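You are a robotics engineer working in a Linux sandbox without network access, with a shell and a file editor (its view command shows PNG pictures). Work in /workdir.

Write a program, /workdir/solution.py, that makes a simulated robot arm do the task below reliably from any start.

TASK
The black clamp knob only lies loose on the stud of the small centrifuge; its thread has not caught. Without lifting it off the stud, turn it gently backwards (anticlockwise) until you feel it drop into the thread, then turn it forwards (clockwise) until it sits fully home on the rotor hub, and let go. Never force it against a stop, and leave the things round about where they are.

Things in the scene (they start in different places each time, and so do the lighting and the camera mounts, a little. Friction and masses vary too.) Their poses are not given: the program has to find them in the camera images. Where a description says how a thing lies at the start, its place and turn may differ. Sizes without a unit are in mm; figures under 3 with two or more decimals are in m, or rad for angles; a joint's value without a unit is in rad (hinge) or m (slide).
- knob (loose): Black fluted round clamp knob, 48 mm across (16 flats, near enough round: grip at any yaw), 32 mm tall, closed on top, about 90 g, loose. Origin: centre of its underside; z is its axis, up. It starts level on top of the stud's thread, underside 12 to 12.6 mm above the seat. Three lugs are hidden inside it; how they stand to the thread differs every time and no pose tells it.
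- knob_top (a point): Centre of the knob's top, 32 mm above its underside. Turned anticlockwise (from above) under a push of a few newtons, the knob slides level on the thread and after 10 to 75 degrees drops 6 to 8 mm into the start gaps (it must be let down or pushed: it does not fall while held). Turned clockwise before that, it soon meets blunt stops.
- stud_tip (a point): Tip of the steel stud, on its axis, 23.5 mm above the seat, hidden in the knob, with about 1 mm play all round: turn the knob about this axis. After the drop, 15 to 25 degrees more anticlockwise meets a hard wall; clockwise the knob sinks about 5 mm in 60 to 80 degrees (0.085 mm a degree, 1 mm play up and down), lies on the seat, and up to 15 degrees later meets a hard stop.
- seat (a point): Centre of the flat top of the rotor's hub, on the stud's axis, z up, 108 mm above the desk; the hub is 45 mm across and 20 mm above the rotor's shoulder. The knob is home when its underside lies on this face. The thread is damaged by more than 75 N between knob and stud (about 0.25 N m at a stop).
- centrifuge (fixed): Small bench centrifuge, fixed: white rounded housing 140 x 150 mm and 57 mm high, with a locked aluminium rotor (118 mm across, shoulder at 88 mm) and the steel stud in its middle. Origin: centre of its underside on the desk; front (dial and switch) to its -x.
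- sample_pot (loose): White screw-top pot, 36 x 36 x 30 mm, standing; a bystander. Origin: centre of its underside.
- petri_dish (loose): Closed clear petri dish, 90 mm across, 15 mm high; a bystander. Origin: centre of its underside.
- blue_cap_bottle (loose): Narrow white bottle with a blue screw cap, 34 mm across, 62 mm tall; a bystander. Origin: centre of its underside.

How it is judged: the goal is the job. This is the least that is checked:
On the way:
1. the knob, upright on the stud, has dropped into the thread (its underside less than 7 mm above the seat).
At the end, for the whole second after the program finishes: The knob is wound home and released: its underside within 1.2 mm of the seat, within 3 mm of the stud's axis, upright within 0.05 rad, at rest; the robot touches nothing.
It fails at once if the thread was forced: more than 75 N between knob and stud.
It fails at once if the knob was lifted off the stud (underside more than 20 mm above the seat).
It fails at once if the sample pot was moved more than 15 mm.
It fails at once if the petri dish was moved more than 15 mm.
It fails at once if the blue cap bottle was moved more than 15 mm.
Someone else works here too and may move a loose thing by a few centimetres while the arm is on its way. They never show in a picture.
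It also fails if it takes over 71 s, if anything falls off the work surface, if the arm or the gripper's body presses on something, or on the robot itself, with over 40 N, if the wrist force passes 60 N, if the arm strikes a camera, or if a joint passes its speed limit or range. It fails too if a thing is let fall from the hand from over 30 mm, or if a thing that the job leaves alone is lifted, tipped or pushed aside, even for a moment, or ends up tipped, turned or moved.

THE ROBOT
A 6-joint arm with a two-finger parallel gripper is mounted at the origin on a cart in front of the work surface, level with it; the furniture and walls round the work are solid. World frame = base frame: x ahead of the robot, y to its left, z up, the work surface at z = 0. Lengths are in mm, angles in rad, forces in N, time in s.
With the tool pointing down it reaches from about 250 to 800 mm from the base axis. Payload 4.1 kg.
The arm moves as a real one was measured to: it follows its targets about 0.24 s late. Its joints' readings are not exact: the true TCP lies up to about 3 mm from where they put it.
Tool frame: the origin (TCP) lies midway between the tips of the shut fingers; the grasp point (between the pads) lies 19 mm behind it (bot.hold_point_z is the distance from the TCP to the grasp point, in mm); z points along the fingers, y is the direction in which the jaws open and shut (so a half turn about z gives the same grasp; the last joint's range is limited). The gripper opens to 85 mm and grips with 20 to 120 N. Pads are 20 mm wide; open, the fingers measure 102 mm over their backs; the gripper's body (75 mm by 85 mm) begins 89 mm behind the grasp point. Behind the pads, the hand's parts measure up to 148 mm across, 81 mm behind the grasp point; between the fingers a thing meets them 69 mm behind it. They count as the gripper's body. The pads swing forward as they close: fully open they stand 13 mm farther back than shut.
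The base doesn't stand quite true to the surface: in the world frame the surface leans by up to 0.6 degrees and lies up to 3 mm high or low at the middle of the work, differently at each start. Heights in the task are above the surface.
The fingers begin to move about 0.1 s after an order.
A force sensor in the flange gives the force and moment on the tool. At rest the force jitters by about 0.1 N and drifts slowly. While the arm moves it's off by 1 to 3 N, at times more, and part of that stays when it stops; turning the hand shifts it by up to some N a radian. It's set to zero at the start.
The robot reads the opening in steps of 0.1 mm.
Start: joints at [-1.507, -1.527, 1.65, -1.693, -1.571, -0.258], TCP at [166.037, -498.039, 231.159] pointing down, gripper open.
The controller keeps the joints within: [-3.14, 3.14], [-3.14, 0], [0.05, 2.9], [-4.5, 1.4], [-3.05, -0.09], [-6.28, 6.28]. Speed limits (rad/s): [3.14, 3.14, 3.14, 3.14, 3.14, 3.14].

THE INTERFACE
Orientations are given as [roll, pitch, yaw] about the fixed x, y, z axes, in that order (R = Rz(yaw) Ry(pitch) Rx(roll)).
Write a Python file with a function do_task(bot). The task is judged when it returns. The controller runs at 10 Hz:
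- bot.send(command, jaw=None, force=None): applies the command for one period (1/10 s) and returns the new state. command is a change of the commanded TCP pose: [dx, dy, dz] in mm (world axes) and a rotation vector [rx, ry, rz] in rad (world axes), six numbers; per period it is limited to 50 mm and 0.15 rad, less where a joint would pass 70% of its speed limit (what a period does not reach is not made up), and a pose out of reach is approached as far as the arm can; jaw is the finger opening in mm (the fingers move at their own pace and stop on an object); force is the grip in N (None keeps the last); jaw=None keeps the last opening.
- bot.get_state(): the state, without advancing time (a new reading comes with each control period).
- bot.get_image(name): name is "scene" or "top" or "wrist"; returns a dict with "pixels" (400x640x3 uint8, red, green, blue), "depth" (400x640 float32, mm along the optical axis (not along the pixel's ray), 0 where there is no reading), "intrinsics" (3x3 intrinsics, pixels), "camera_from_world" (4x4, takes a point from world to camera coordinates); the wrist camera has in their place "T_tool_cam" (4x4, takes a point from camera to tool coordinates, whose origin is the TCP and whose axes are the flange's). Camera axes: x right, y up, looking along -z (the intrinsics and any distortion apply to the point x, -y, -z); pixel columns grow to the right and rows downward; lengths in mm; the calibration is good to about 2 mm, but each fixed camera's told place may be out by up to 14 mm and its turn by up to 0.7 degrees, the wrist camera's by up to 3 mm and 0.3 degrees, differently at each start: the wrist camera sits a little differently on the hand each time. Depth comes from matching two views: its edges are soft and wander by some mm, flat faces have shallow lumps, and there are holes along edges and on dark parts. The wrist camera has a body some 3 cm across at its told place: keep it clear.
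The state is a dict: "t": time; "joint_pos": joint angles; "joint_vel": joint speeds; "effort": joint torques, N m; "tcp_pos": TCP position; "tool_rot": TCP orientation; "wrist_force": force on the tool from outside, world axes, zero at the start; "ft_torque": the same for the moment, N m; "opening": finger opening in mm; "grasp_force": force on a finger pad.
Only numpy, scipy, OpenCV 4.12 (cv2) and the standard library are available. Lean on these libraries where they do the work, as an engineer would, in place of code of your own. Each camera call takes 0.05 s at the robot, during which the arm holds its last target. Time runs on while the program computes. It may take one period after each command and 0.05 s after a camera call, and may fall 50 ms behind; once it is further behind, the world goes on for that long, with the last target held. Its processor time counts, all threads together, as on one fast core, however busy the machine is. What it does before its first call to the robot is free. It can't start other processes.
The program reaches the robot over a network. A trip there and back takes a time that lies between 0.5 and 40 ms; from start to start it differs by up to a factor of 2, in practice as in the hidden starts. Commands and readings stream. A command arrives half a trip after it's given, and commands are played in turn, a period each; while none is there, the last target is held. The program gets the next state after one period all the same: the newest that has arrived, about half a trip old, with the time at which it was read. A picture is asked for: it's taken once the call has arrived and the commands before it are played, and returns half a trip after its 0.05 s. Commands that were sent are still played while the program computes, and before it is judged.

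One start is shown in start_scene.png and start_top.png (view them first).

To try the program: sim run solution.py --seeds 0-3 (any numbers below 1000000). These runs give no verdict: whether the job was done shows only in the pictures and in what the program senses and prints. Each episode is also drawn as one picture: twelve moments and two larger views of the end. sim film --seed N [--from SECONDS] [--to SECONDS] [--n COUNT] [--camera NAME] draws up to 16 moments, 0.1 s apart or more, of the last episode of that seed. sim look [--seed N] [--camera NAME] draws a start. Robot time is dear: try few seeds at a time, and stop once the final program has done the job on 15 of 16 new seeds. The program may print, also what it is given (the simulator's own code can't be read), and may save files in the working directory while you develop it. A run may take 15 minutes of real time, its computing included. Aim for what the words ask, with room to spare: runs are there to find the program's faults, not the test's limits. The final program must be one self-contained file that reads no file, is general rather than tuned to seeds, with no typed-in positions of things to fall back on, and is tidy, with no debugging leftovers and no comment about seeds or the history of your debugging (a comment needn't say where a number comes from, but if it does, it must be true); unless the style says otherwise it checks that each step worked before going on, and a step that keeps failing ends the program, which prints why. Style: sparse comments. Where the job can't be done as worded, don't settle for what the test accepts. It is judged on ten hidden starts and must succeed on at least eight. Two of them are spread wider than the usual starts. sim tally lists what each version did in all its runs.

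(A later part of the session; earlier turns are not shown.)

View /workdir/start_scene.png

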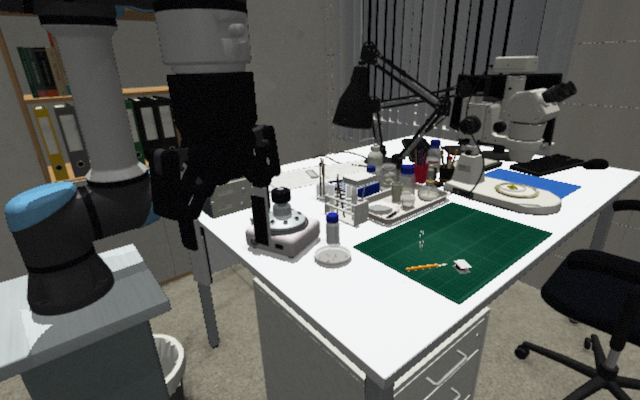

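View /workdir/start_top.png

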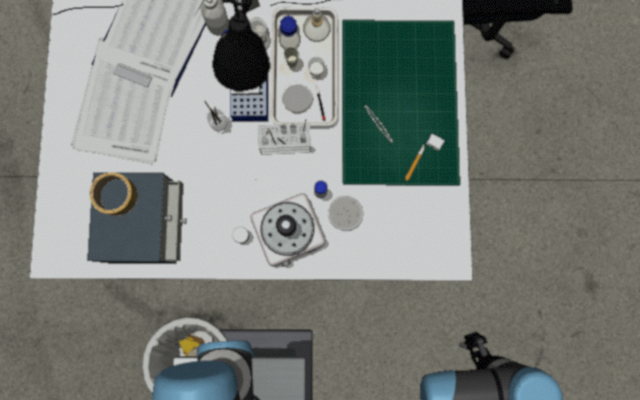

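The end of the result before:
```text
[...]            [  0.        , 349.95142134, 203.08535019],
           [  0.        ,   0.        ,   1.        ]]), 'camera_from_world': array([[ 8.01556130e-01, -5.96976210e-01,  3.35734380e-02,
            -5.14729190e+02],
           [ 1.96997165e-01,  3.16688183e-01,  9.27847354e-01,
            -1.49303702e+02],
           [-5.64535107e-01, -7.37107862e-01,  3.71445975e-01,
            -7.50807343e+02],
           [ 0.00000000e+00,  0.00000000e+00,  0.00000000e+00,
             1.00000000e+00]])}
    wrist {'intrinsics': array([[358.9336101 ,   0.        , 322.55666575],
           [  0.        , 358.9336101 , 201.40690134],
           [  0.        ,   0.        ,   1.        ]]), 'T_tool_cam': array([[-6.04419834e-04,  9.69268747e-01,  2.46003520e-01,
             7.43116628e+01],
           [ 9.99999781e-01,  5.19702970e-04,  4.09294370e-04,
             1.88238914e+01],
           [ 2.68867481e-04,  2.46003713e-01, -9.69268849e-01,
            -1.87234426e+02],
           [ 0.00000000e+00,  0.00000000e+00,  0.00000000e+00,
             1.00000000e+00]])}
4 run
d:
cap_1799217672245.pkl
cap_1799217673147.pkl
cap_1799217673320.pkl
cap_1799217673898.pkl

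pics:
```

```bash
cd /workdir; cat > an.py <<'E'
import pickle,glob,numpy as np,cv2
rows=[]
for f in sorted(glob.glob('d/cap_*')):
    s,im=pickle.load(open(f,'rb'))
    def cloud(i):
        K=i['intrinsics'];d=i['depth'];v,u=np.mgrid[:400,:640]
        p=np.stack([(u-K[0,2])/K[0,0]*d,-(v-K[1,2])/K[1,1]*d,-d],-1)
        T=np.linalg.inv(i['camera_from_world']);print(T[:3,3]);return p@T[:3,:3].T+T[:3,3]
    P=cloud(im['top']);cloud(im['scene'])
    z=P[...,2].copy()
    c=cv2.applyColorMap(np.clip((z+20)/200*255,0,255).astype('u1'),cv2.COLORMAP_JET);c[im['top']['depth']==0]=0
    a=im['top']['pixels'][...,::-1]
    rows.append(np.hstack([cv2.resize(x[100:300,170:420],None,fx=2,fy=2,interpolation=0) for x in(a,c)]+[im['wrist']['pixels'][...,::-1]]))
    print(P[228,287])
cv2.imwrite('o.png',np.vstack(rows))
E
python3 an.py
```

View /workdir/o.png

```text
[ 349.50270198 -180.70172658 1407.63178075]
[  40.80086118 -810.83088748  437.46543318]
[ 426.63001214 -112.04112536   -7.44359306]
[ 328.59943029 -202.83882295 1443.16298998]
[   9.56779327 -828.66848674  433.0469234 ]
[ 449.27825253 -117.92510538   92.66823377]
[ 331.21010468 -196.88286317 1433.20831099]
[  18.1396392  -813.42435799  434.69663968]
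[ 438.57516253 -127.8228632    85.71452778]
[ 348.21791995 -181.70440733 1419.94180214]
[  17.64111045 -834.23520349  437.4810462 ]
[ 461.1582331  -111.47734572  104.72581431]
```

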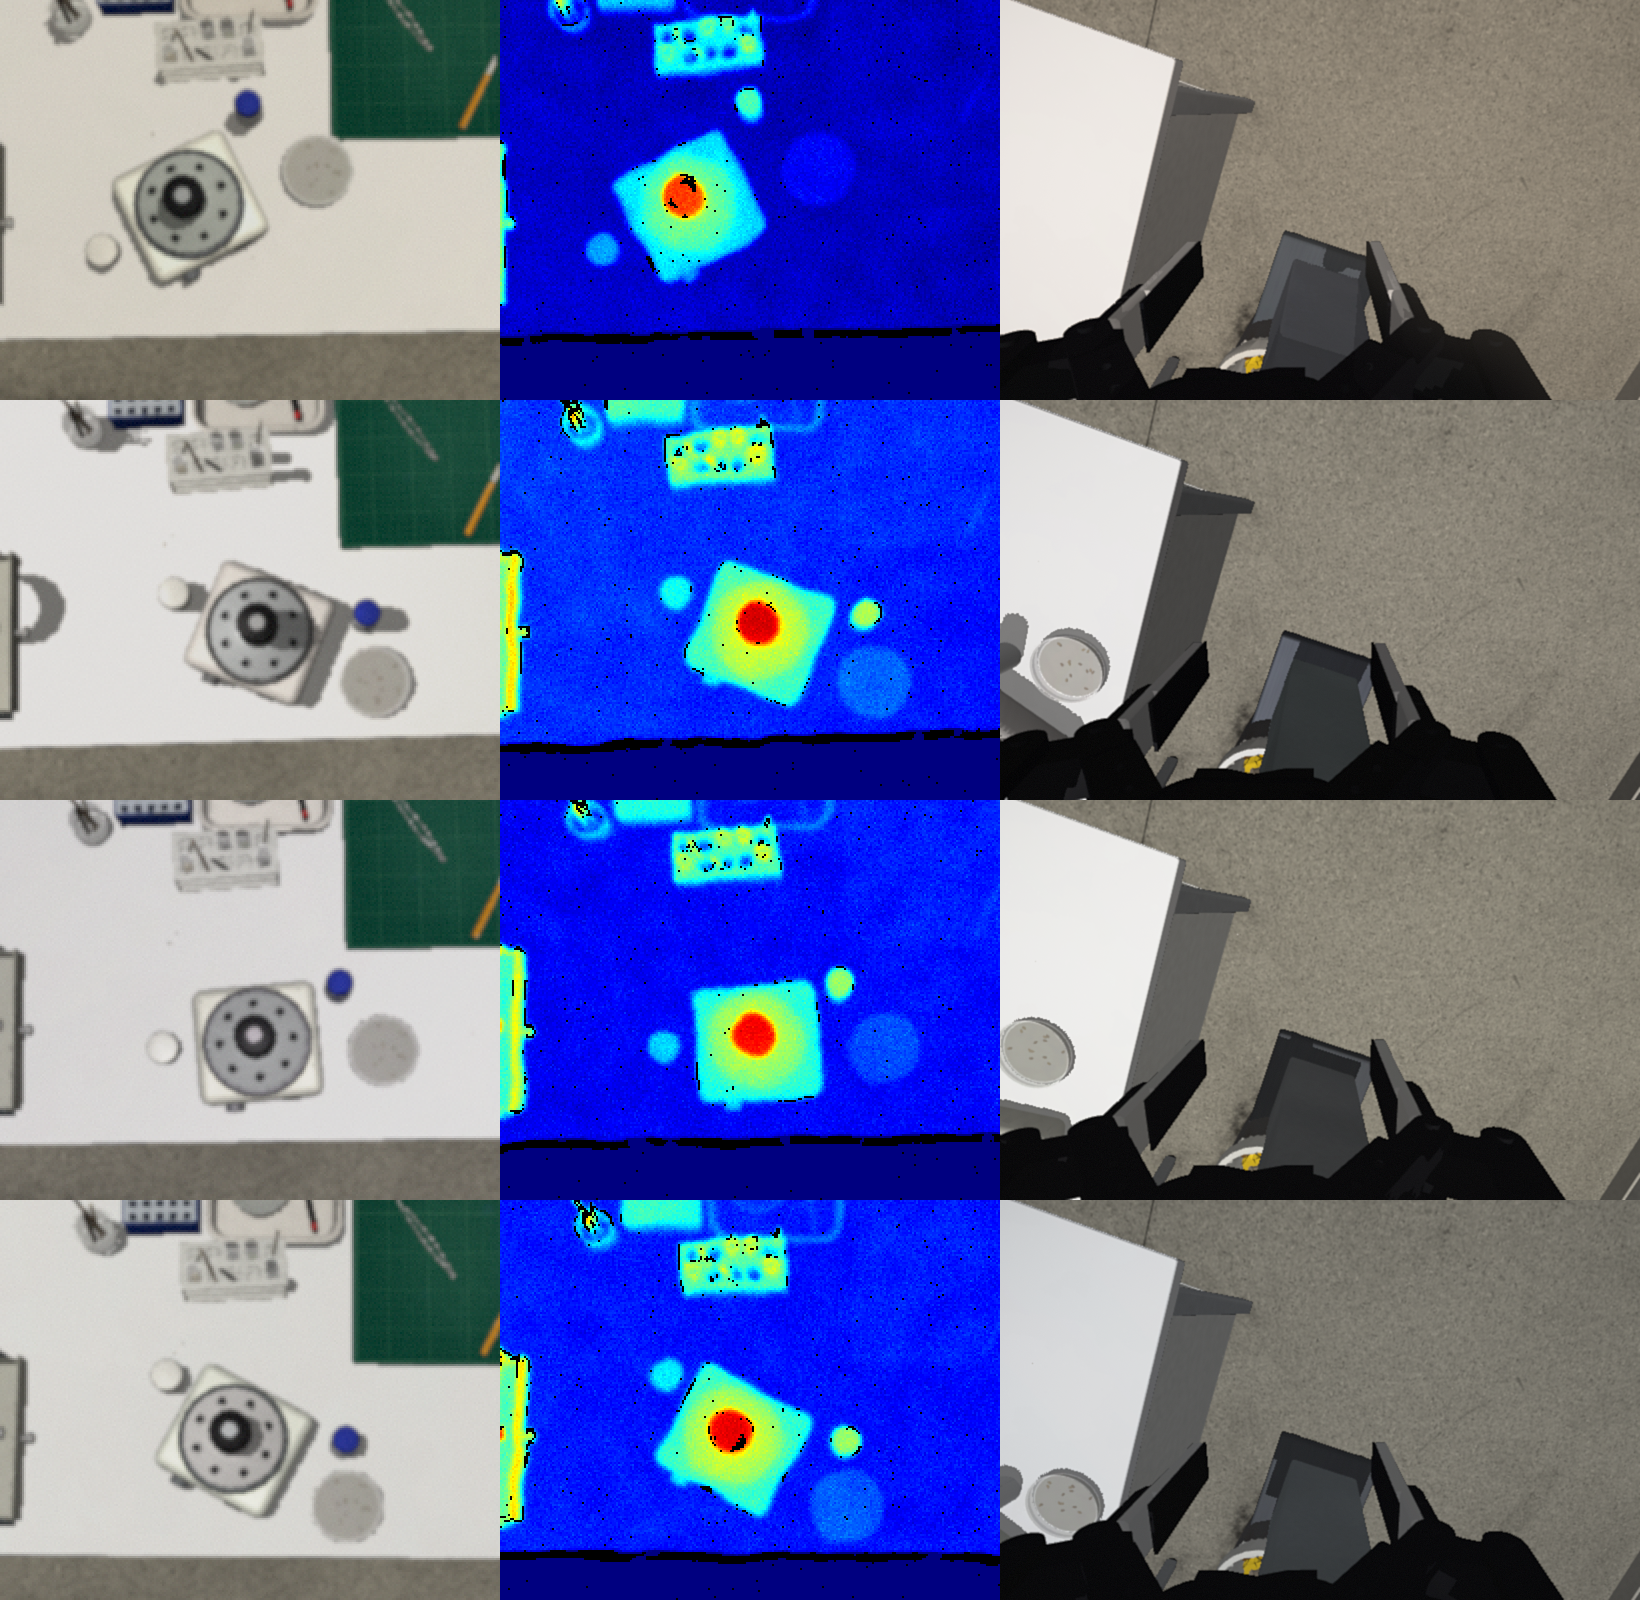

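```bash
cd /workdir; cat > base.py <<'E'
import cv2
import numpy as np
from scipy.spatial.transform import Rotation as Rot

DT = 0.1
KNOB_R = 24.0
KNOB_TOP = 152.3


class Failure(Exception):
    pass


def cloud(image, world_from_cam):
    k, d = image["intrinsics"], image["depth"]
    v, u = np.indices(d.shape, dtype=np.float32)
    p = np.stack([(u - k[0, 2]) / k[0, 0] * d, (k[1, 2] - v) / k[1, 1] * d, -d], -1)
    return p @ world_from_cam[:3, :3].T + world_from_cam[:3, 3]


def fit_desk(points):
    """Coefficients of z = a x + b y + c."""
    p = points[np.abs(points[:, 2]) < 35]
    if len(p) < 300:
        raise Failure("the desk is not in view")
    a = np.c_[p[:, :2], np.ones(len(p))]
    plane = np.array([0, 0, np.median(p[:, 2])])
    for band in (15, 8, 5, 3):
        near = np.abs(a @ plane - p[:, 2]) < band
        plane = np.linalg.lstsq(a[near], p[near, 2], rcond=None)[0]
    return plane


def find_centrifuge(image):
    """Match the height profile of knob and rotor against a height map of the desk."""
    p = cloud(image, np.linalg.inv(image["camera_from_world"]))[image["depth"] > 0]
    p = p[(np.abs(p[:, :2]).max(1) < 900) & (p[:, 2] > -40)]
    plane = fit_desk(p[::7])
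    h = p[:, 2] - p[:, :2] @ plane[:2] - plane[2]
    cell, n = 4.0, 450
    ij = ((p[:, :2] + 900) / cell).astype(int)
    index = ij[:, 0] * n + ij[:, 1]
    count = np.bincount(index, minlength=n * n).reshape(n, n)
    height = np.bincount(index, h, n * n).reshape(n, n) / np.maximum(count, 1)
    r = np.hypot(*np.mgrid[-18:19, -18:19]) * cell
    score = np.ones((n, n), np.float32)
    for r0, r1, low, high in ((0, 20, 135, 170), (32, 54, 62, 105), (62, 70, 35, 75)):
        ring = ((r >= r0) & (r <= r1)).astype(np.float32)
        fits = ((height > low) & (height < high)).astype(np.float32)
        seen = cv2.filter2D((count > 0).astype(np.float32), -1, ring)
        score *= cv2.filter2D(fits, -1, ring) / np.maximum(seen, 0.4 * ring.sum())
    best = np.unravel_index(score.argmax(), score.shape)
    xy = (np.array(best) + 0.5) * cell - 900
    return xy, score[best], np.sort(score[np.hypot(*(np.indices((n,n))-np.array(best)[:,None,None]))>15])[-1]


class Arm:
    def __init__(self, bot):
        self.bot = bot
        self.state = bot.get_state()
        self.pos, self.rot = self.pose()

    def pose(self):
        return np.array(self.state["tcp_pos"], float), Rot.from_euler("xyz", self.state["tool_rot"])

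    def step(self, move=(0, 0, 0), turn=(0, 0, 0), **grip):
        self.state = self.bot.send(np.r_[move, turn], **grip)
        self.pos = self.pos + move
        self.rot = Rot.from_rotvec(turn) * self.rot

    def wait(self, periods, **grip):
        for _ in range(periods):
            self.step(**grip)

    def glide(self, pos, rot, speed=250.0, spin=1.3):
        move, turn = pos - self.pos, (rot * self.rot.inv()).as_rotvec()
        n = int(np.ceil(np.pi / 2 * max(np.linalg.norm(move) / speed, np.linalg.norm(turn) / spin) / DT)) + 2
        for share in np.diff(1 - np.cos(np.linspace(0, np.pi, n + 1))) / 2:
            self.step(move * share, turn * share)


def down(yaw):
    return Rot.from_euler("xyz", [np.pi, 0, yaw])
E
cat > t.py <<'E'
from base import *
import pickle,glob,time
for f in sorted(glob.glob('d/cap_*')):
    s,im=pickle.load(open(f,'rb'));t=time.time();print(find_centrifuge(im['top']),time.time()-t)
E
python3 t.py
cat base.py > e1.py; cat >> e1.py <<'E'
import pickle,time
def do_task(bot):
    a=Arm(bot); xy,_,_=find_centrifuge(bot.get_image('top'))
    out=[]
    y0=np.arctan2(xy[1],xy[0])
    a.glide(np.r_[xy,235],down(y0-np.pi/2))
    for k,z in((-1,235),(0,235),(1,235),(1,185),(0,185),(-1,185)):
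        a.glide(np.r_[xy,z],down(y0+k*np.pi/2)); a.wait(6)
        im=bot.get_image('wrist'); a.wait(1); out.append((a.state,im))
        s=a.state;print(round(s['t'],2),(s['tcp_pos']-a.pos).round(2),s['joint_pos'].round(2),s['wrist_force'].round(2),s['ft_torque'].round(3))
    pickle.dump(out,open('d/w_%d.pkl'%(time.time()*1000),'wb'))
E
sim run e1.py --seeds 0-1
```

```text
(array([490., -62.]), np.float32(0.9249249), np.float32(0.012397153)) 1.1534645557403564
(array([ 482., -146.]), np.float32(0.94635445), np.float32(0.009912612)) 0.469876766204834
(array([ 462., -150.]), np.float32(0.9375951), np.float32(0.011469346)) 0.2873494625091553
(array([ 486., -110.]), np.float32(0.8990232), np.float32(0.014479382)) 0.41651320457458496
seed 0: ran (18.87 s, 0.12 s of it while the program computed)
  peaks (forces smoothed over 0.04 s; joint_speed as a share of its limit): {'wrist_N': 0.48, 'joint_speed': 0.36}
  printed:
    4.67 [ 0.   -0.01  0.  ] [-0.49 -1.59  1.71 -1.68 -1.57  1.3 ] [ 2.54 -1.62 -0.34] [-0.03  -0.076  0.003]
    7.54 [ 0. -0.  0.] [-0.49 -1.59  1.71 -1.68 -1.57 -0.27] [-5.54 -1.39  0.03] [-0.064  0.197  0.045]
    10.42 [-0.   -0.01 -0.  ] [-0.49 -1.59  1.71 -1.68 -1.57 -1.84] [ -5.41 -10.47   0.32] [-0.344  0.18   0.113]
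    11.8 [-0.    0.    0.03] [-0.49 -1.57  1.82 -1.81 -1.57 -1.84] [-4.82 -9.94  0.35] [-0.341  0.181  0.109]
    14.68 [ 0.   -0.01  0.  ] [-0.49 -1.57  1.82 -1.81 -1.57 -0.27] [-5.62 -1.88  0.07] [-0.054  0.195  0.037]
    17.55 [-0.   -0.01 -0.  ] [-0.49 -1.57  1.82 -1.81 -1.57  1.3 ] [ 2.92 -1.4   0.05] [-0.049 -0.095 -0.005]
seed 1: ran (19.51 s, 0.51 s of it while the program computed)
  peaks (forces smoothed over 0.04 s; joint_speed as a share of its limit): {'wrist_N': 0.46, 'joint_speed': 0.36}
  printed:
    5.34 [-0. -0.  0.] [-0.4  -1.6   1.72 -1.68 -1.57  1.3 ] [-1.62 -0.79  0.06] [ 0.     0.014 -0.03 ]
    8.21 [ 0.   -0.01  0.01] [-0.4  -1.6   1.72 -1.68 -1.57 -0.27] [1.46 3.81 0.03] [ 0.023 -0.015  0.074]
    11.07 [0.   0.   0.01] [-0.4  -1.6   1.72 -1.68 -1.57 -1.85] [-2.92  6.86 -0.12] [0.042 0.013 0.095]
    12.45 [0.   0.   0.04] [-0.4  -1.58  1.83 -1.81 -1.57 -1.85] [-2.95  6.93  0.55] [0.046 0.01  0.094]
    15.32 [0.01 0.   0.01] [-0.4  -1.58  1.83 -1.81 -1.57 -0.27] [1.67 4.21 0.1 ] [ 0.016 -0.001  0.079]
    18.19 [-0.  0.  0.] [-0.4  -1.58  1.83 -1.81 -1.57  1.3 ] [-1.57 -0.48  0.49] [ 0.001  0.009 -0.018]
seed 0 drawn, picture: /workdir/pics/film_6_0.png
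seed 1 drawn, picture: /workdir/pics/film_6_1.png
2 run
```

```bash
cd /workdir; cat > an2.py <<'E'
from base import *
import pickle,glob
rows=[]
o=pickle.load(open(sorted(glob.glob('d/w_*'))[0],'rb'))
for s,im in [o[0],o[2],o[3],o[4]]:
    T=np.eye(4);T[:3,:3]=Rot.from_euler('xyz',s['tool_rot']).as_matrix();T[:3,3]=s['tcp_pos']
    P=cloud(im,T@im['T_tool_cam'])
    c=cv2.applyColorMap(np.clip((P[...,2]+10)/180*255,0,255).astype('u1'),cv2.COLORMAP_JET);c[im['depth']==0]=0
    rows.append(np.hstack([im['pixels'][...,::-1],c]))
cv2.imwrite('o.png',np.vstack(rows))
E
python3 an2.py
```

View /workdir/o.png

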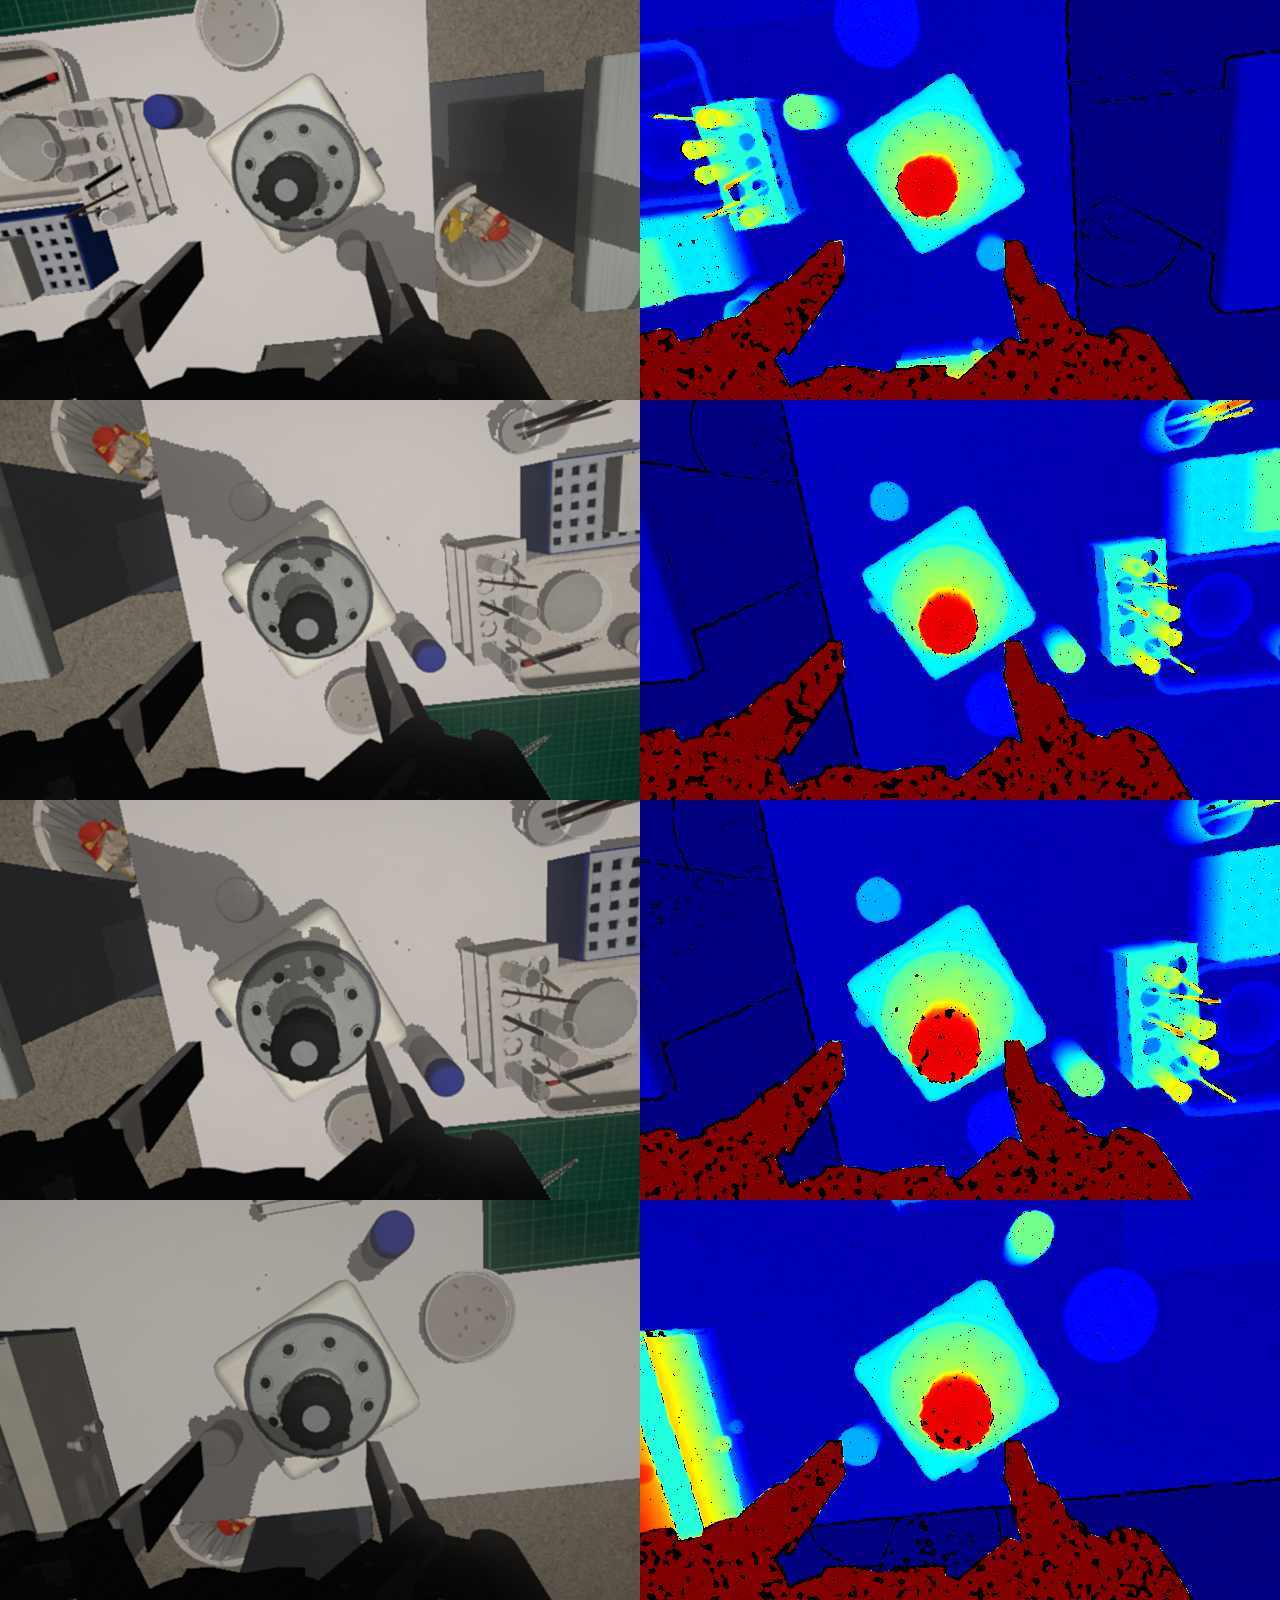

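```bash
cd /workdir; cat >> base.py <<'E'


def locate_knob(image, pos, rot, guess):
    """Centre of the knob's top, from its pale inlay, and the desk plane under it."""
    tool = np.eye(4)
    tool[:3, :3], tool[:3, 3] = rot.as_matrix(), pos
    cam = tool @ image["T_tool_cam"]
    p, seen = cloud(image, cam), image["depth"] > 0
    plane = fit_desk(p[::4, ::4][seen[::4, ::4]])
    h = p[..., 2] - p[..., :2] @ plane[:2] - plane[2]
    top = seen & (np.abs(h - KNOB_TOP) < 10) & (np.linalg.norm(p[..., :2] - guess, axis=-1) < 65)
    if top.sum() < 500:
        return None
    rough = np.median(p[top], axis=0)
    z = np.median(p[top & (np.linalg.norm(p[..., :2] - rough[:2], axis=-1) < 17), 2])
    rays = cloud(dict(image, depth=np.ones_like(image["depth"])), cam) - cam[:3, 3]
    flat = cam[:2, 3] + rays[..., :2] * ((z - cam[2, 3]) / rays[..., 2:])
    r = np.linalg.norm(flat - rough[:2], axis=-1)
    grey = image["pixels"].mean(-1)
    pale, dark = np.median(grey[r < 5]), np.median(grey[(r > 13) & (r < 18)])
    inlay = (r < 16) & (grey > (pale + dark) / 2)
    centre = flat[inlay].mean(0)
    print(rough.round(2),centre.round(2),round(z,2),round(z-centre@plane[:2]-plane[2],2),plane[:2].round(4),pale.round(),dark.round(),(flat[inlay].std(0)*2).round(2))
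    return np.r_[centre, z], plane
E
cat > t.py <<'E'
from base import *
import pickle,glob,time
for f in sorted(glob.glob('d/w_*')):
  print()
  for s,im in pickle.load(open(f,'rb')):
    locate_knob(im,s['tcp_pos'],Rot.from_euler('xyz',s['tool_rot']),s['tcp_pos'][:2])
E
python3 t.py
```

```text

[496.51 -80.26 150.95] [497.7  -78.05] 151.64 151.37 [-0.0039  0.0012] 136.0 43.0 [8.8  8.84]
[497.92 -77.16 150.91] [495.24 -76.83] 151.53 151.48 [-0.0033  0.0025] 120.0 39.0 [8.93 8.72]
[494.89 -76.38 150.87] [494.06 -79.41] 151.58 151.29 [-0.0053 -0.0008] 139.0 41.0 [8.85 8.93]
[495.18 -75.51 150.73] [494.11 -79.64] 151.37 151.23 [-0.0053 -0.0004] 133.0 33.0 [8.86 8.91]
[498.59 -78.12 150.85] [495.12 -77.13] 151.49 151.44 [-0.0043  0.0027] 115.0 34.0 [8.88 8.87]
[496.   -81.14 150.89] [497.69 -78.16] 151.52 151.5 [-0.004   0.0023] 135.0 38.0 [8.84 8.91]

[ 477.09 -109.19  154.41] [ 477.07 -106.68] 155.13 151.38 [0.0084 0.0039] 161.0 25.0 [8.96 9.03]
[ 477.92 -109.33  154.4 ] [ 475.87 -108.5 ] 155.22 151.87 [0.0052 0.0119] 62.0 15.0 [9.26 9.26]
[ 478.27 -107.18  154.49] [ 478.21 -109.52] 155.19 151.49 [0.0007 0.0059] 135.0 20.0 [8.98 8.99]
[ 479.82 -107.16  154.4 ] [ 477.92 -108.57] 155.03 151.45 [0.001  0.0056] 129.0 19.0 [9.19 7.55]
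[ 479.29 -109.84  154.41] [ 475.84 -108.98] 155.17 151.8 [0.0046 0.0121] 59.0 9.0 [9.35 9.12]
[ 475.8  -109.44  154.45] [ 476.56 -105.16] 155.12 151.65 [0.0097 0.0041] 158.0 22.0 [9.23 7.21]
```

```bash
cd /workdir; python3 - <<'E'
s=open('base.py').read()
i=s.index("    r = np.linalg.norm(flat - rough")
j=s.index("    return np.r_[centre, z], plane")
s=s[:i]+'''    grey = image["pixels"].mean(-1)
    centre = rough[:2]
    for _ in range(3):
        r = np.linalg.norm(flat - centre, axis=-1)
        pale, dark = np.percentile(grey[r < 6], 25), np.median(grey[(r > 12) & (r < 18)])
        inlay = (r < 13) & (grey > (pale + dark) / 2)
        centre = flat[inlay].mean(0)
    print(rough.round(2),centre.round(2),round(z,2),round(z-centre@plane[:2]-plane[2],2),plane[:2].round(4),pale.round(),dark.round(),(flat[inlay].std(0)*2).round(2))
'''+s[j:]
open('base.py','w').write(s)
E
python3 t.py
cat base.py > e2.py; cat >> e2.py <<'E'
import pickle,time
def do_task(bot):
    a=Arm(bot); xy,_,_=find_centrifuge(bot.get_image('top'))
    y0=np.arctan2(xy[1],xy[0]); res=[]
    for k in(-1,1):
        a.glide(np.r_[xy,225],down(y0+k*np.pi/2)); a.wait(5)
        im=bot.get_image('wrist'); res.append(locate_knob(im,*a.pose(),xy))
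    top=np.mean([r[0] for r in res],0); pl=np.mean([r[1] for r in res],0)
    n=np.r_[-pl[:2],1];n/=np.linalg.norm(n)
    R=Rot.from_rotvec(np.cross([0,0,1],n))*down(y0)
    a.glide(top+n*20,R); a.glide(top-n*26,R,speed=80); a.wait(6)
    log=[]
    w=lambda:np.r_[a.state['wrist_force'],a.state['ft_torque']]
    z=[]
    for i in range(4):a.wait(1);z.append(w())
    b=np.mean(z,0);p0=a.pos.copy();R0=a.rot
    def st(tag,m=(0,0,0),t=0,**k):
        a.step(np.array(m,float),n*t,**k);s=a.state;p,r=a.pose()
        row=np.r_[s['t'],a.pos-p0,np.degrees((a.rot*R0.inv()).as_rotvec()[2]),p-p0,np.degrees((r*R0.inv()).as_rotvec()[2]),w()-b,s['opening'],s['grasp_force']]
        log.append(row);return w()-b
    try:
        for i in range(15):st('g',jaw=30,force=20)
        for i in range(40):
            if st('d',(0,0,-.05))[2]>5:break
        for i in range(6):st('w')
        for ax in (0,1):
            for sg,c in((1,8),(-1,16),(1,8)):
                for i in range(c):
                    m=np.zeros(3);m[ax]=sg*.15
                    f=st('l',m)
                    if np.abs(f[:3]).max()>30: return
        for i in range(5):st('w')
        for i in range(250):
            f=w()-b
            f=st('r',(0,0,np.clip((f[2]-5)*.01,-.3,.3)),np.radians(.4) if f[2]>2 else 0)
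            if abs(f[5])>.12 or np.abs(f[:3]).max()>30 or log[-1][3]<-5:break
        for i in range(6):st('w')
    finally:
        np.save('d/log_%d.npy'%(time.time()*1000),np.array(log))
E
cat > pl.py <<'E'
import numpy as np,glob,sys,cv2
def plot(L,W=1500,H=150):
    groups=[('xy',[1,2,5,6]),('z',[3,7]),('yaw',[4,8]),('Fxy',[9,10]),('Fz',[11]),('Mxy',[12,13]),('Mz',[14]),('open',[15])]
    out=[];t=L[:,0]
    for name,cs in groups:
        im=np.full((H,W,3),255,'u1');Y=L[:,cs].copy()
        if name=='open':Y=np.minimum(Y,50)
        lo,hi=Y.min(),Y.max()+1e-6
        X=lambda t_:((t_-t[0])/(t[-1]-t[0])*(W-80)+70)
        F=lambda y:H-8-(y-lo)/(hi-lo)*(H-16)
        for s in range(int(t[0])+1,int(t[-1])+1):
            cv2.line(im,(int(X(s)),0),(int(X(s)),H),(230,230,230));
            if s%2==0:cv2.putText(im,str(s),(int(X(s)),H-2),0,.35,(0,0,0))
        cv2.line(im,(70,int(F(0))),(W,int(F(0))),(150,150,150))
        for k,c in enumerate([(0,0,255),(0,150,0),(255,0,255),(255,100,0)][:len(cs)]):
            cv2.polylines(im,[np.c_[X(t),F(Y[:,k])].astype('i4')],False,c,1,cv2.LINE_AA)
        for y,s in((14,'%.3f'%hi),(H//2,name),(H-6,'%.3f'%lo)):cv2.putText(im,s,(2,y),0,.45,(0,0,0))
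        im[-1]=0;out.append(im)
    return np.vstack(out)
fs=sorted(glob.glob('d/log_*'))[-int(sys.argv[1]):]
n=len(fs)
cv2.imwrite('o.png',np.hstack([plot(np.load(f),1500 if n==1 else 2000//n) for f in fs]))
E
sim run e2.py --seeds 0; python3 pl.py 1
```

View /workdir/o.png

```text

[496.51 -80.26 150.95] [497.71 -78.  ] 151.64 151.37 [-0.0039  0.0012] 135.0 42.0 [8.85 8.87]
[497.92 -77.16 150.91] [495.2 -76.9] 151.53 151.48 [-0.0033  0.0025] 119.0 38.0 [8.95 8.79]
[494.89 -76.38 150.87] [494.1 -79.4] 151.58 151.29 [-0.0053 -0.0008] 137.0 40.0 [8.89 8.97]
[495.18 -75.51 150.73] [494.11 -79.64] 151.37 151.23 [-0.0053 -0.0004] 132.0 32.0 [8.86 8.91]
[498.59 -78.12 150.85] [495.1  -77.12] 151.49 151.44 [-0.0043  0.0027] 114.0 32.0 [8.9  8.88]
[496.   -81.14 150.89] [497.68 -78.18] 151.52 151.5 [-0.004   0.0023] 134.0 36.0 [8.85 8.92]

[ 477.09 -109.19  154.41] [ 477.05 -106.68] 155.13 151.38 [0.0084 0.0039] 159.0 25.0 [8.99 9.02]
[ 477.92 -109.33  154.4 ] [ 475.87 -108.5 ] 155.22 151.87 [0.0052 0.0119] 60.0 16.0 [9.26 9.26]
[ 478.27 -107.18  154.49] [ 478.24 -109.52] 155.19 151.49 [0.0007 0.0059] 133.0 20.0 [9.08 8.97]
[ 479.82 -107.16  154.4 ] [ 477.93 -108.58] 155.03 151.45 [0.001  0.0056] 127.0 18.0 [9.19 7.56]
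[ 479.29 -109.84  154.41] [ 475.84 -108.98] 155.17 151.8 [0.0046 0.0121] 59.0 9.0 [9.35 9.12]
[ 475.8  -109.44  154.45] [ 476.56 -105.16] 155.12 151.65 [0.0097 0.0041] 157.0 22.0 [9.23 7.21]
seed 0: ran (42.98 s, 0.23 s of it while the program computed)
  peaks (forces smoothed over 0.04 s; joint_speed as a share of its limit): {'wrist_N': 10.02, 'joint_speed': 0.39}
  printed:
    [ 477.14 -108.99  154.37] [ 477.03 -106.72] 155.1 151.41 [0.0085 0.004 ] 159.0 24.0 [8.91 8.95]
    [ 479.38 -107.9   154.45] [ 478.26 -109.65] 155.25 151.58 [0.001  0.0058] 132.0 20.0 [9.   8.96]
seed 0 drawn, picture: /workdir/pics/film_7_0.png
1 run
```

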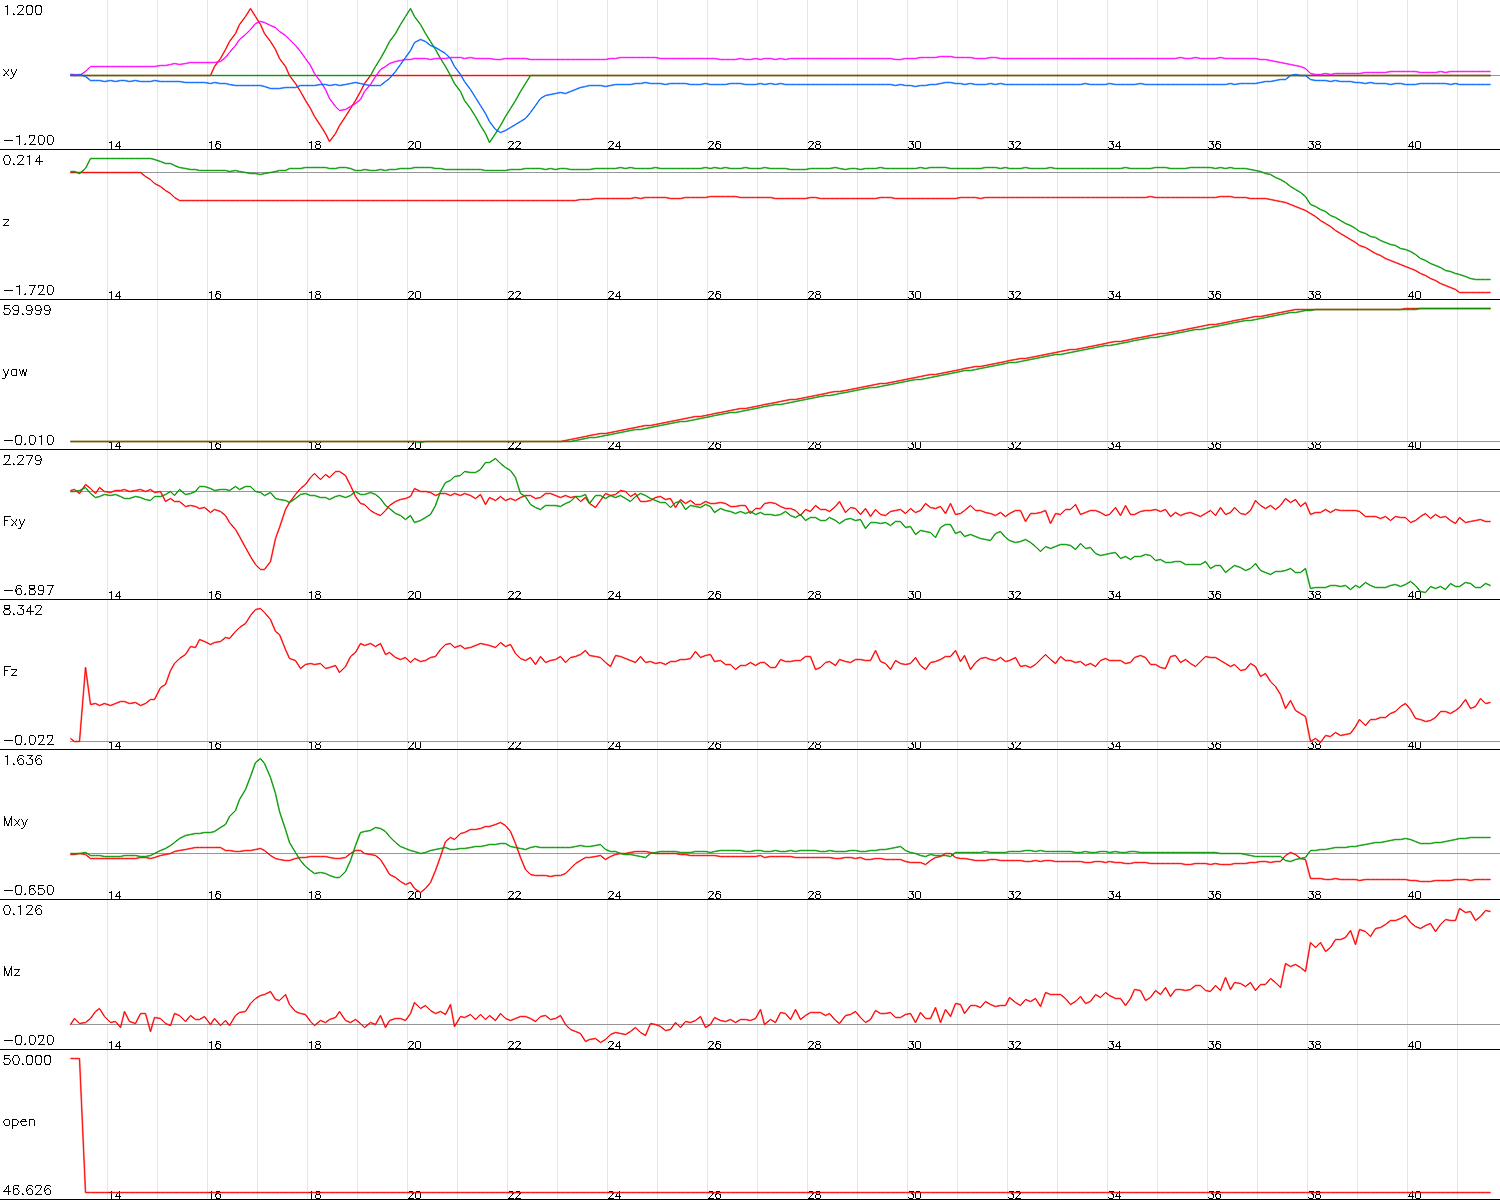

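```bash
cd /workdir; python3 - <<'E'
import numpy as np,glob,pickle,cv2
np.set_printoptions(suppress=True,linewidth=200,precision=3)
L=np.load(sorted(glob.glob('d/log_*'))[-1])
print(L[:8]);print(L[-55::2])
o=pickle.load(open(sorted(glob.glob('d/w_*'))[1],'rb'))
cv2.imwrite('o.png',np.vstack([np.hstack([cv2.resize(im['pixels'][120:300,210:390,::-1],None,fx=3,fy=3,interpolation=0) for s,im in o[k:k+3]]) for k in(0,3)]))
E
```

View /workdir/o.png

```text
[[13.25   0.     0.     0.     0.     0.006  0.003  0.012 -0.001  0.043 -0.014  0.213 -0.007  0.002 -0.001 85.386  0.   ]
 [13.35   0.     0.     0.     0.     0.005 -0.011  0.014 -0.002  0.102 -0.034  0.002 -0.006  0.003  0.006 75.81   0.   ]
 [13.45   0.     0.     0.     0.    -0.001  0.002 -0.004 -0.001 -0.136  0.04   0.014 -0.001  0.003  0.    60.762  0.   ]
 [13.55   0.     0.     0.     0.     0.058 -0.02   0.06  -0.001  0.477  0.258  4.659 -0.006  0.019  0.002 46.626 22.337]
 [13.65   0.     0.     0.     0.     0.15  -0.104  0.207 -0.001  0.182 -0.126  2.301 -0.086 -0.029  0.006 46.626 22.144]
 [13.75   0.     0.     0.     0.     0.15  -0.104  0.207 -0.001 -0.13  -0.423  2.392 -0.072 -0.028  0.013 46.626 22.144]
 [13.85   0.     0.     0.     0.     0.155 -0.103  0.214 -0.002  0.231 -0.37   2.263 -0.07  -0.031  0.017 46.626 22.144]
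 [13.95   0.     0.     0.     0.     0.153 -0.108  0.208 -0.002 -0.004 -0.246  2.359 -0.071 -0.036  0.008 46.626 22.144]]
[[36.25   0.     0.    -0.347 53.199  0.305 -0.17   0.08  52.191 -1.125 -5.064  5.048 -0.173  0.007  0.036 46.626 22.37 ]
 [36.45   0.     0.    -0.348 53.999  0.301 -0.158  0.072 52.991 -1.434 -5.313  4.669 -0.173  0.002  0.038 46.626 22.362]
 [36.65   0.     0.    -0.353 54.799  0.299 -0.156  0.057 53.791 -1.489 -5.249  4.438 -0.165  0.001  0.044 46.626 22.348]
 [36.85   0.     0.    -0.364 55.599  0.296 -0.145  0.045 54.592 -1.326 -5.303  4.902 -0.153 -0.025  0.045 46.626 22.328]
 [37.05   0.     0.    -0.368 56.399  0.278 -0.134  0.016 55.391 -0.982 -5.444  4.089 -0.137 -0.038  0.043 46.626 22.303]
 [37.25   0.     0.    -0.384 57.199  0.258 -0.115 -0.03  56.192 -0.979 -5.668  3.74  -0.149 -0.041  0.049 46.626 22.264]
 [37.45   0.     0.    -0.412 57.999  0.219 -0.083 -0.099 56.993 -0.967 -5.476  2.941 -0.125 -0.043  0.04  46.626 22.222]
 [37.65   0.     0.    -0.462 58.799  0.193 -0.002 -0.195 57.796 -0.8   -5.284  2.547  0.016 -0.132  0.063 46.626 22.131]
 [37.85   0.     0.    -0.517 59.199  0.146 -0.008 -0.29  58.592 -1.036 -5.59   1.745 -0.075 -0.074  0.062 46.626 22.103]
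 [38.05   0.     0.    -0.584 59.199  0.023 -0.088 -0.452 59.054 -1.57  -6.675 -0.015 -0.426  0.055  0.089 46.626 21.935]
 [38.25   0.     0.    -0.682 59.199  0.014 -0.104 -0.528 59.168 -1.442 -6.608 -0.022 -0.425  0.073  0.089 46.626 21.948]
 [38.45   0.     0.    -0.779 59.199  0.015 -0.112 -0.61  59.191 -1.419 -6.455  0.337 -0.438  0.097  0.083 46.626 21.971]
 [38.65   0.     0.    -0.87  59.199  0.024 -0.118 -0.688 59.194 -1.287 -6.49   0.353 -0.434  0.113  0.092 46.626 21.99 ]
 [38.85   0.     0.    -0.962 59.199  0.033 -0.12  -0.765 59.197 -1.319 -6.705  0.49  -0.437  0.125  0.102 46.626 22.008]
 [39.05   0.     0.    -1.048 59.199  0.035 -0.132 -0.843 59.196 -1.356 -6.574  1.352 -0.447  0.142  0.103 46.626 22.029]
 [39.25   0.     0.    -1.124 59.199  0.039 -0.139 -0.915 59.197 -1.731 -6.474  1.4   -0.441  0.182  0.095 46.626 22.05 ]
 [39.45   0.     0.    -1.196 59.199  0.043 -0.152 -0.976 59.196 -1.875 -6.587  1.512 -0.444  0.198  0.105 46.626 22.071]
 [39.65   0.     0.    -1.265 59.199  0.056 -0.163 -1.028 59.196 -2.006 -6.426  1.762 -0.442  0.223  0.113 46.626 22.092]
 [39.85   0.     0.    -1.329 59.199  0.063 -0.16  -1.085 59.197 -1.785 -6.539  2.209 -0.435  0.246  0.115 46.626 22.114]
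 [40.05   0.     0.    -1.383 59.999  0.065 -0.172 -1.135 59.297 -2.151 -6.209  1.997 -0.45   0.242  0.11  46.626 22.121]
 [40.25   0.     0.    -1.449 59.999  0.048 -0.158 -1.231 59.753 -1.745 -6.864  1.387 -0.474  0.182  0.104 46.626 22.07 ]
 [40.45   0.     0.    -1.523 59.999  0.047 -0.154 -1.308 59.943 -1.862 -6.541  1.349 -0.467  0.185  0.11  46.626 22.064]
 [40.65   0.     0.    -1.594 59.999  0.054 -0.158 -1.361 59.986 -1.826 -6.542  1.881 -0.448  0.199  0.108 46.626 22.067]
 [40.85   0.     0.    -1.656 59.999  0.059 -0.164 -1.42  59.995 -1.974 -6.302  1.728 -0.452  0.229  0.113 46.626 22.078]
 [41.05   0.     0.    -1.72  59.999  0.059 -0.169 -1.473 59.996 -1.823 -6.498  2.114 -0.443  0.256  0.126 46.626 22.111]
 [41.25   0.     0.    -1.72  59.999  0.069 -0.168 -1.52  59.998 -2.067 -6.296  2.096 -0.451  0.273  0.122 46.626 22.127]
 [41.45   0.     0.    -1.72  59.999  0.058 -0.168 -1.539 59.996 -1.96  -6.556  2.716 -0.432  0.275  0.117 46.626 22.133]
 [41.65   0.     0.    -1.72  59.999  0.06  -0.167 -1.538 59.998 -2.088 -6.44   2.437 -0.44   0.278  0.122 46.626 22.135]]
```

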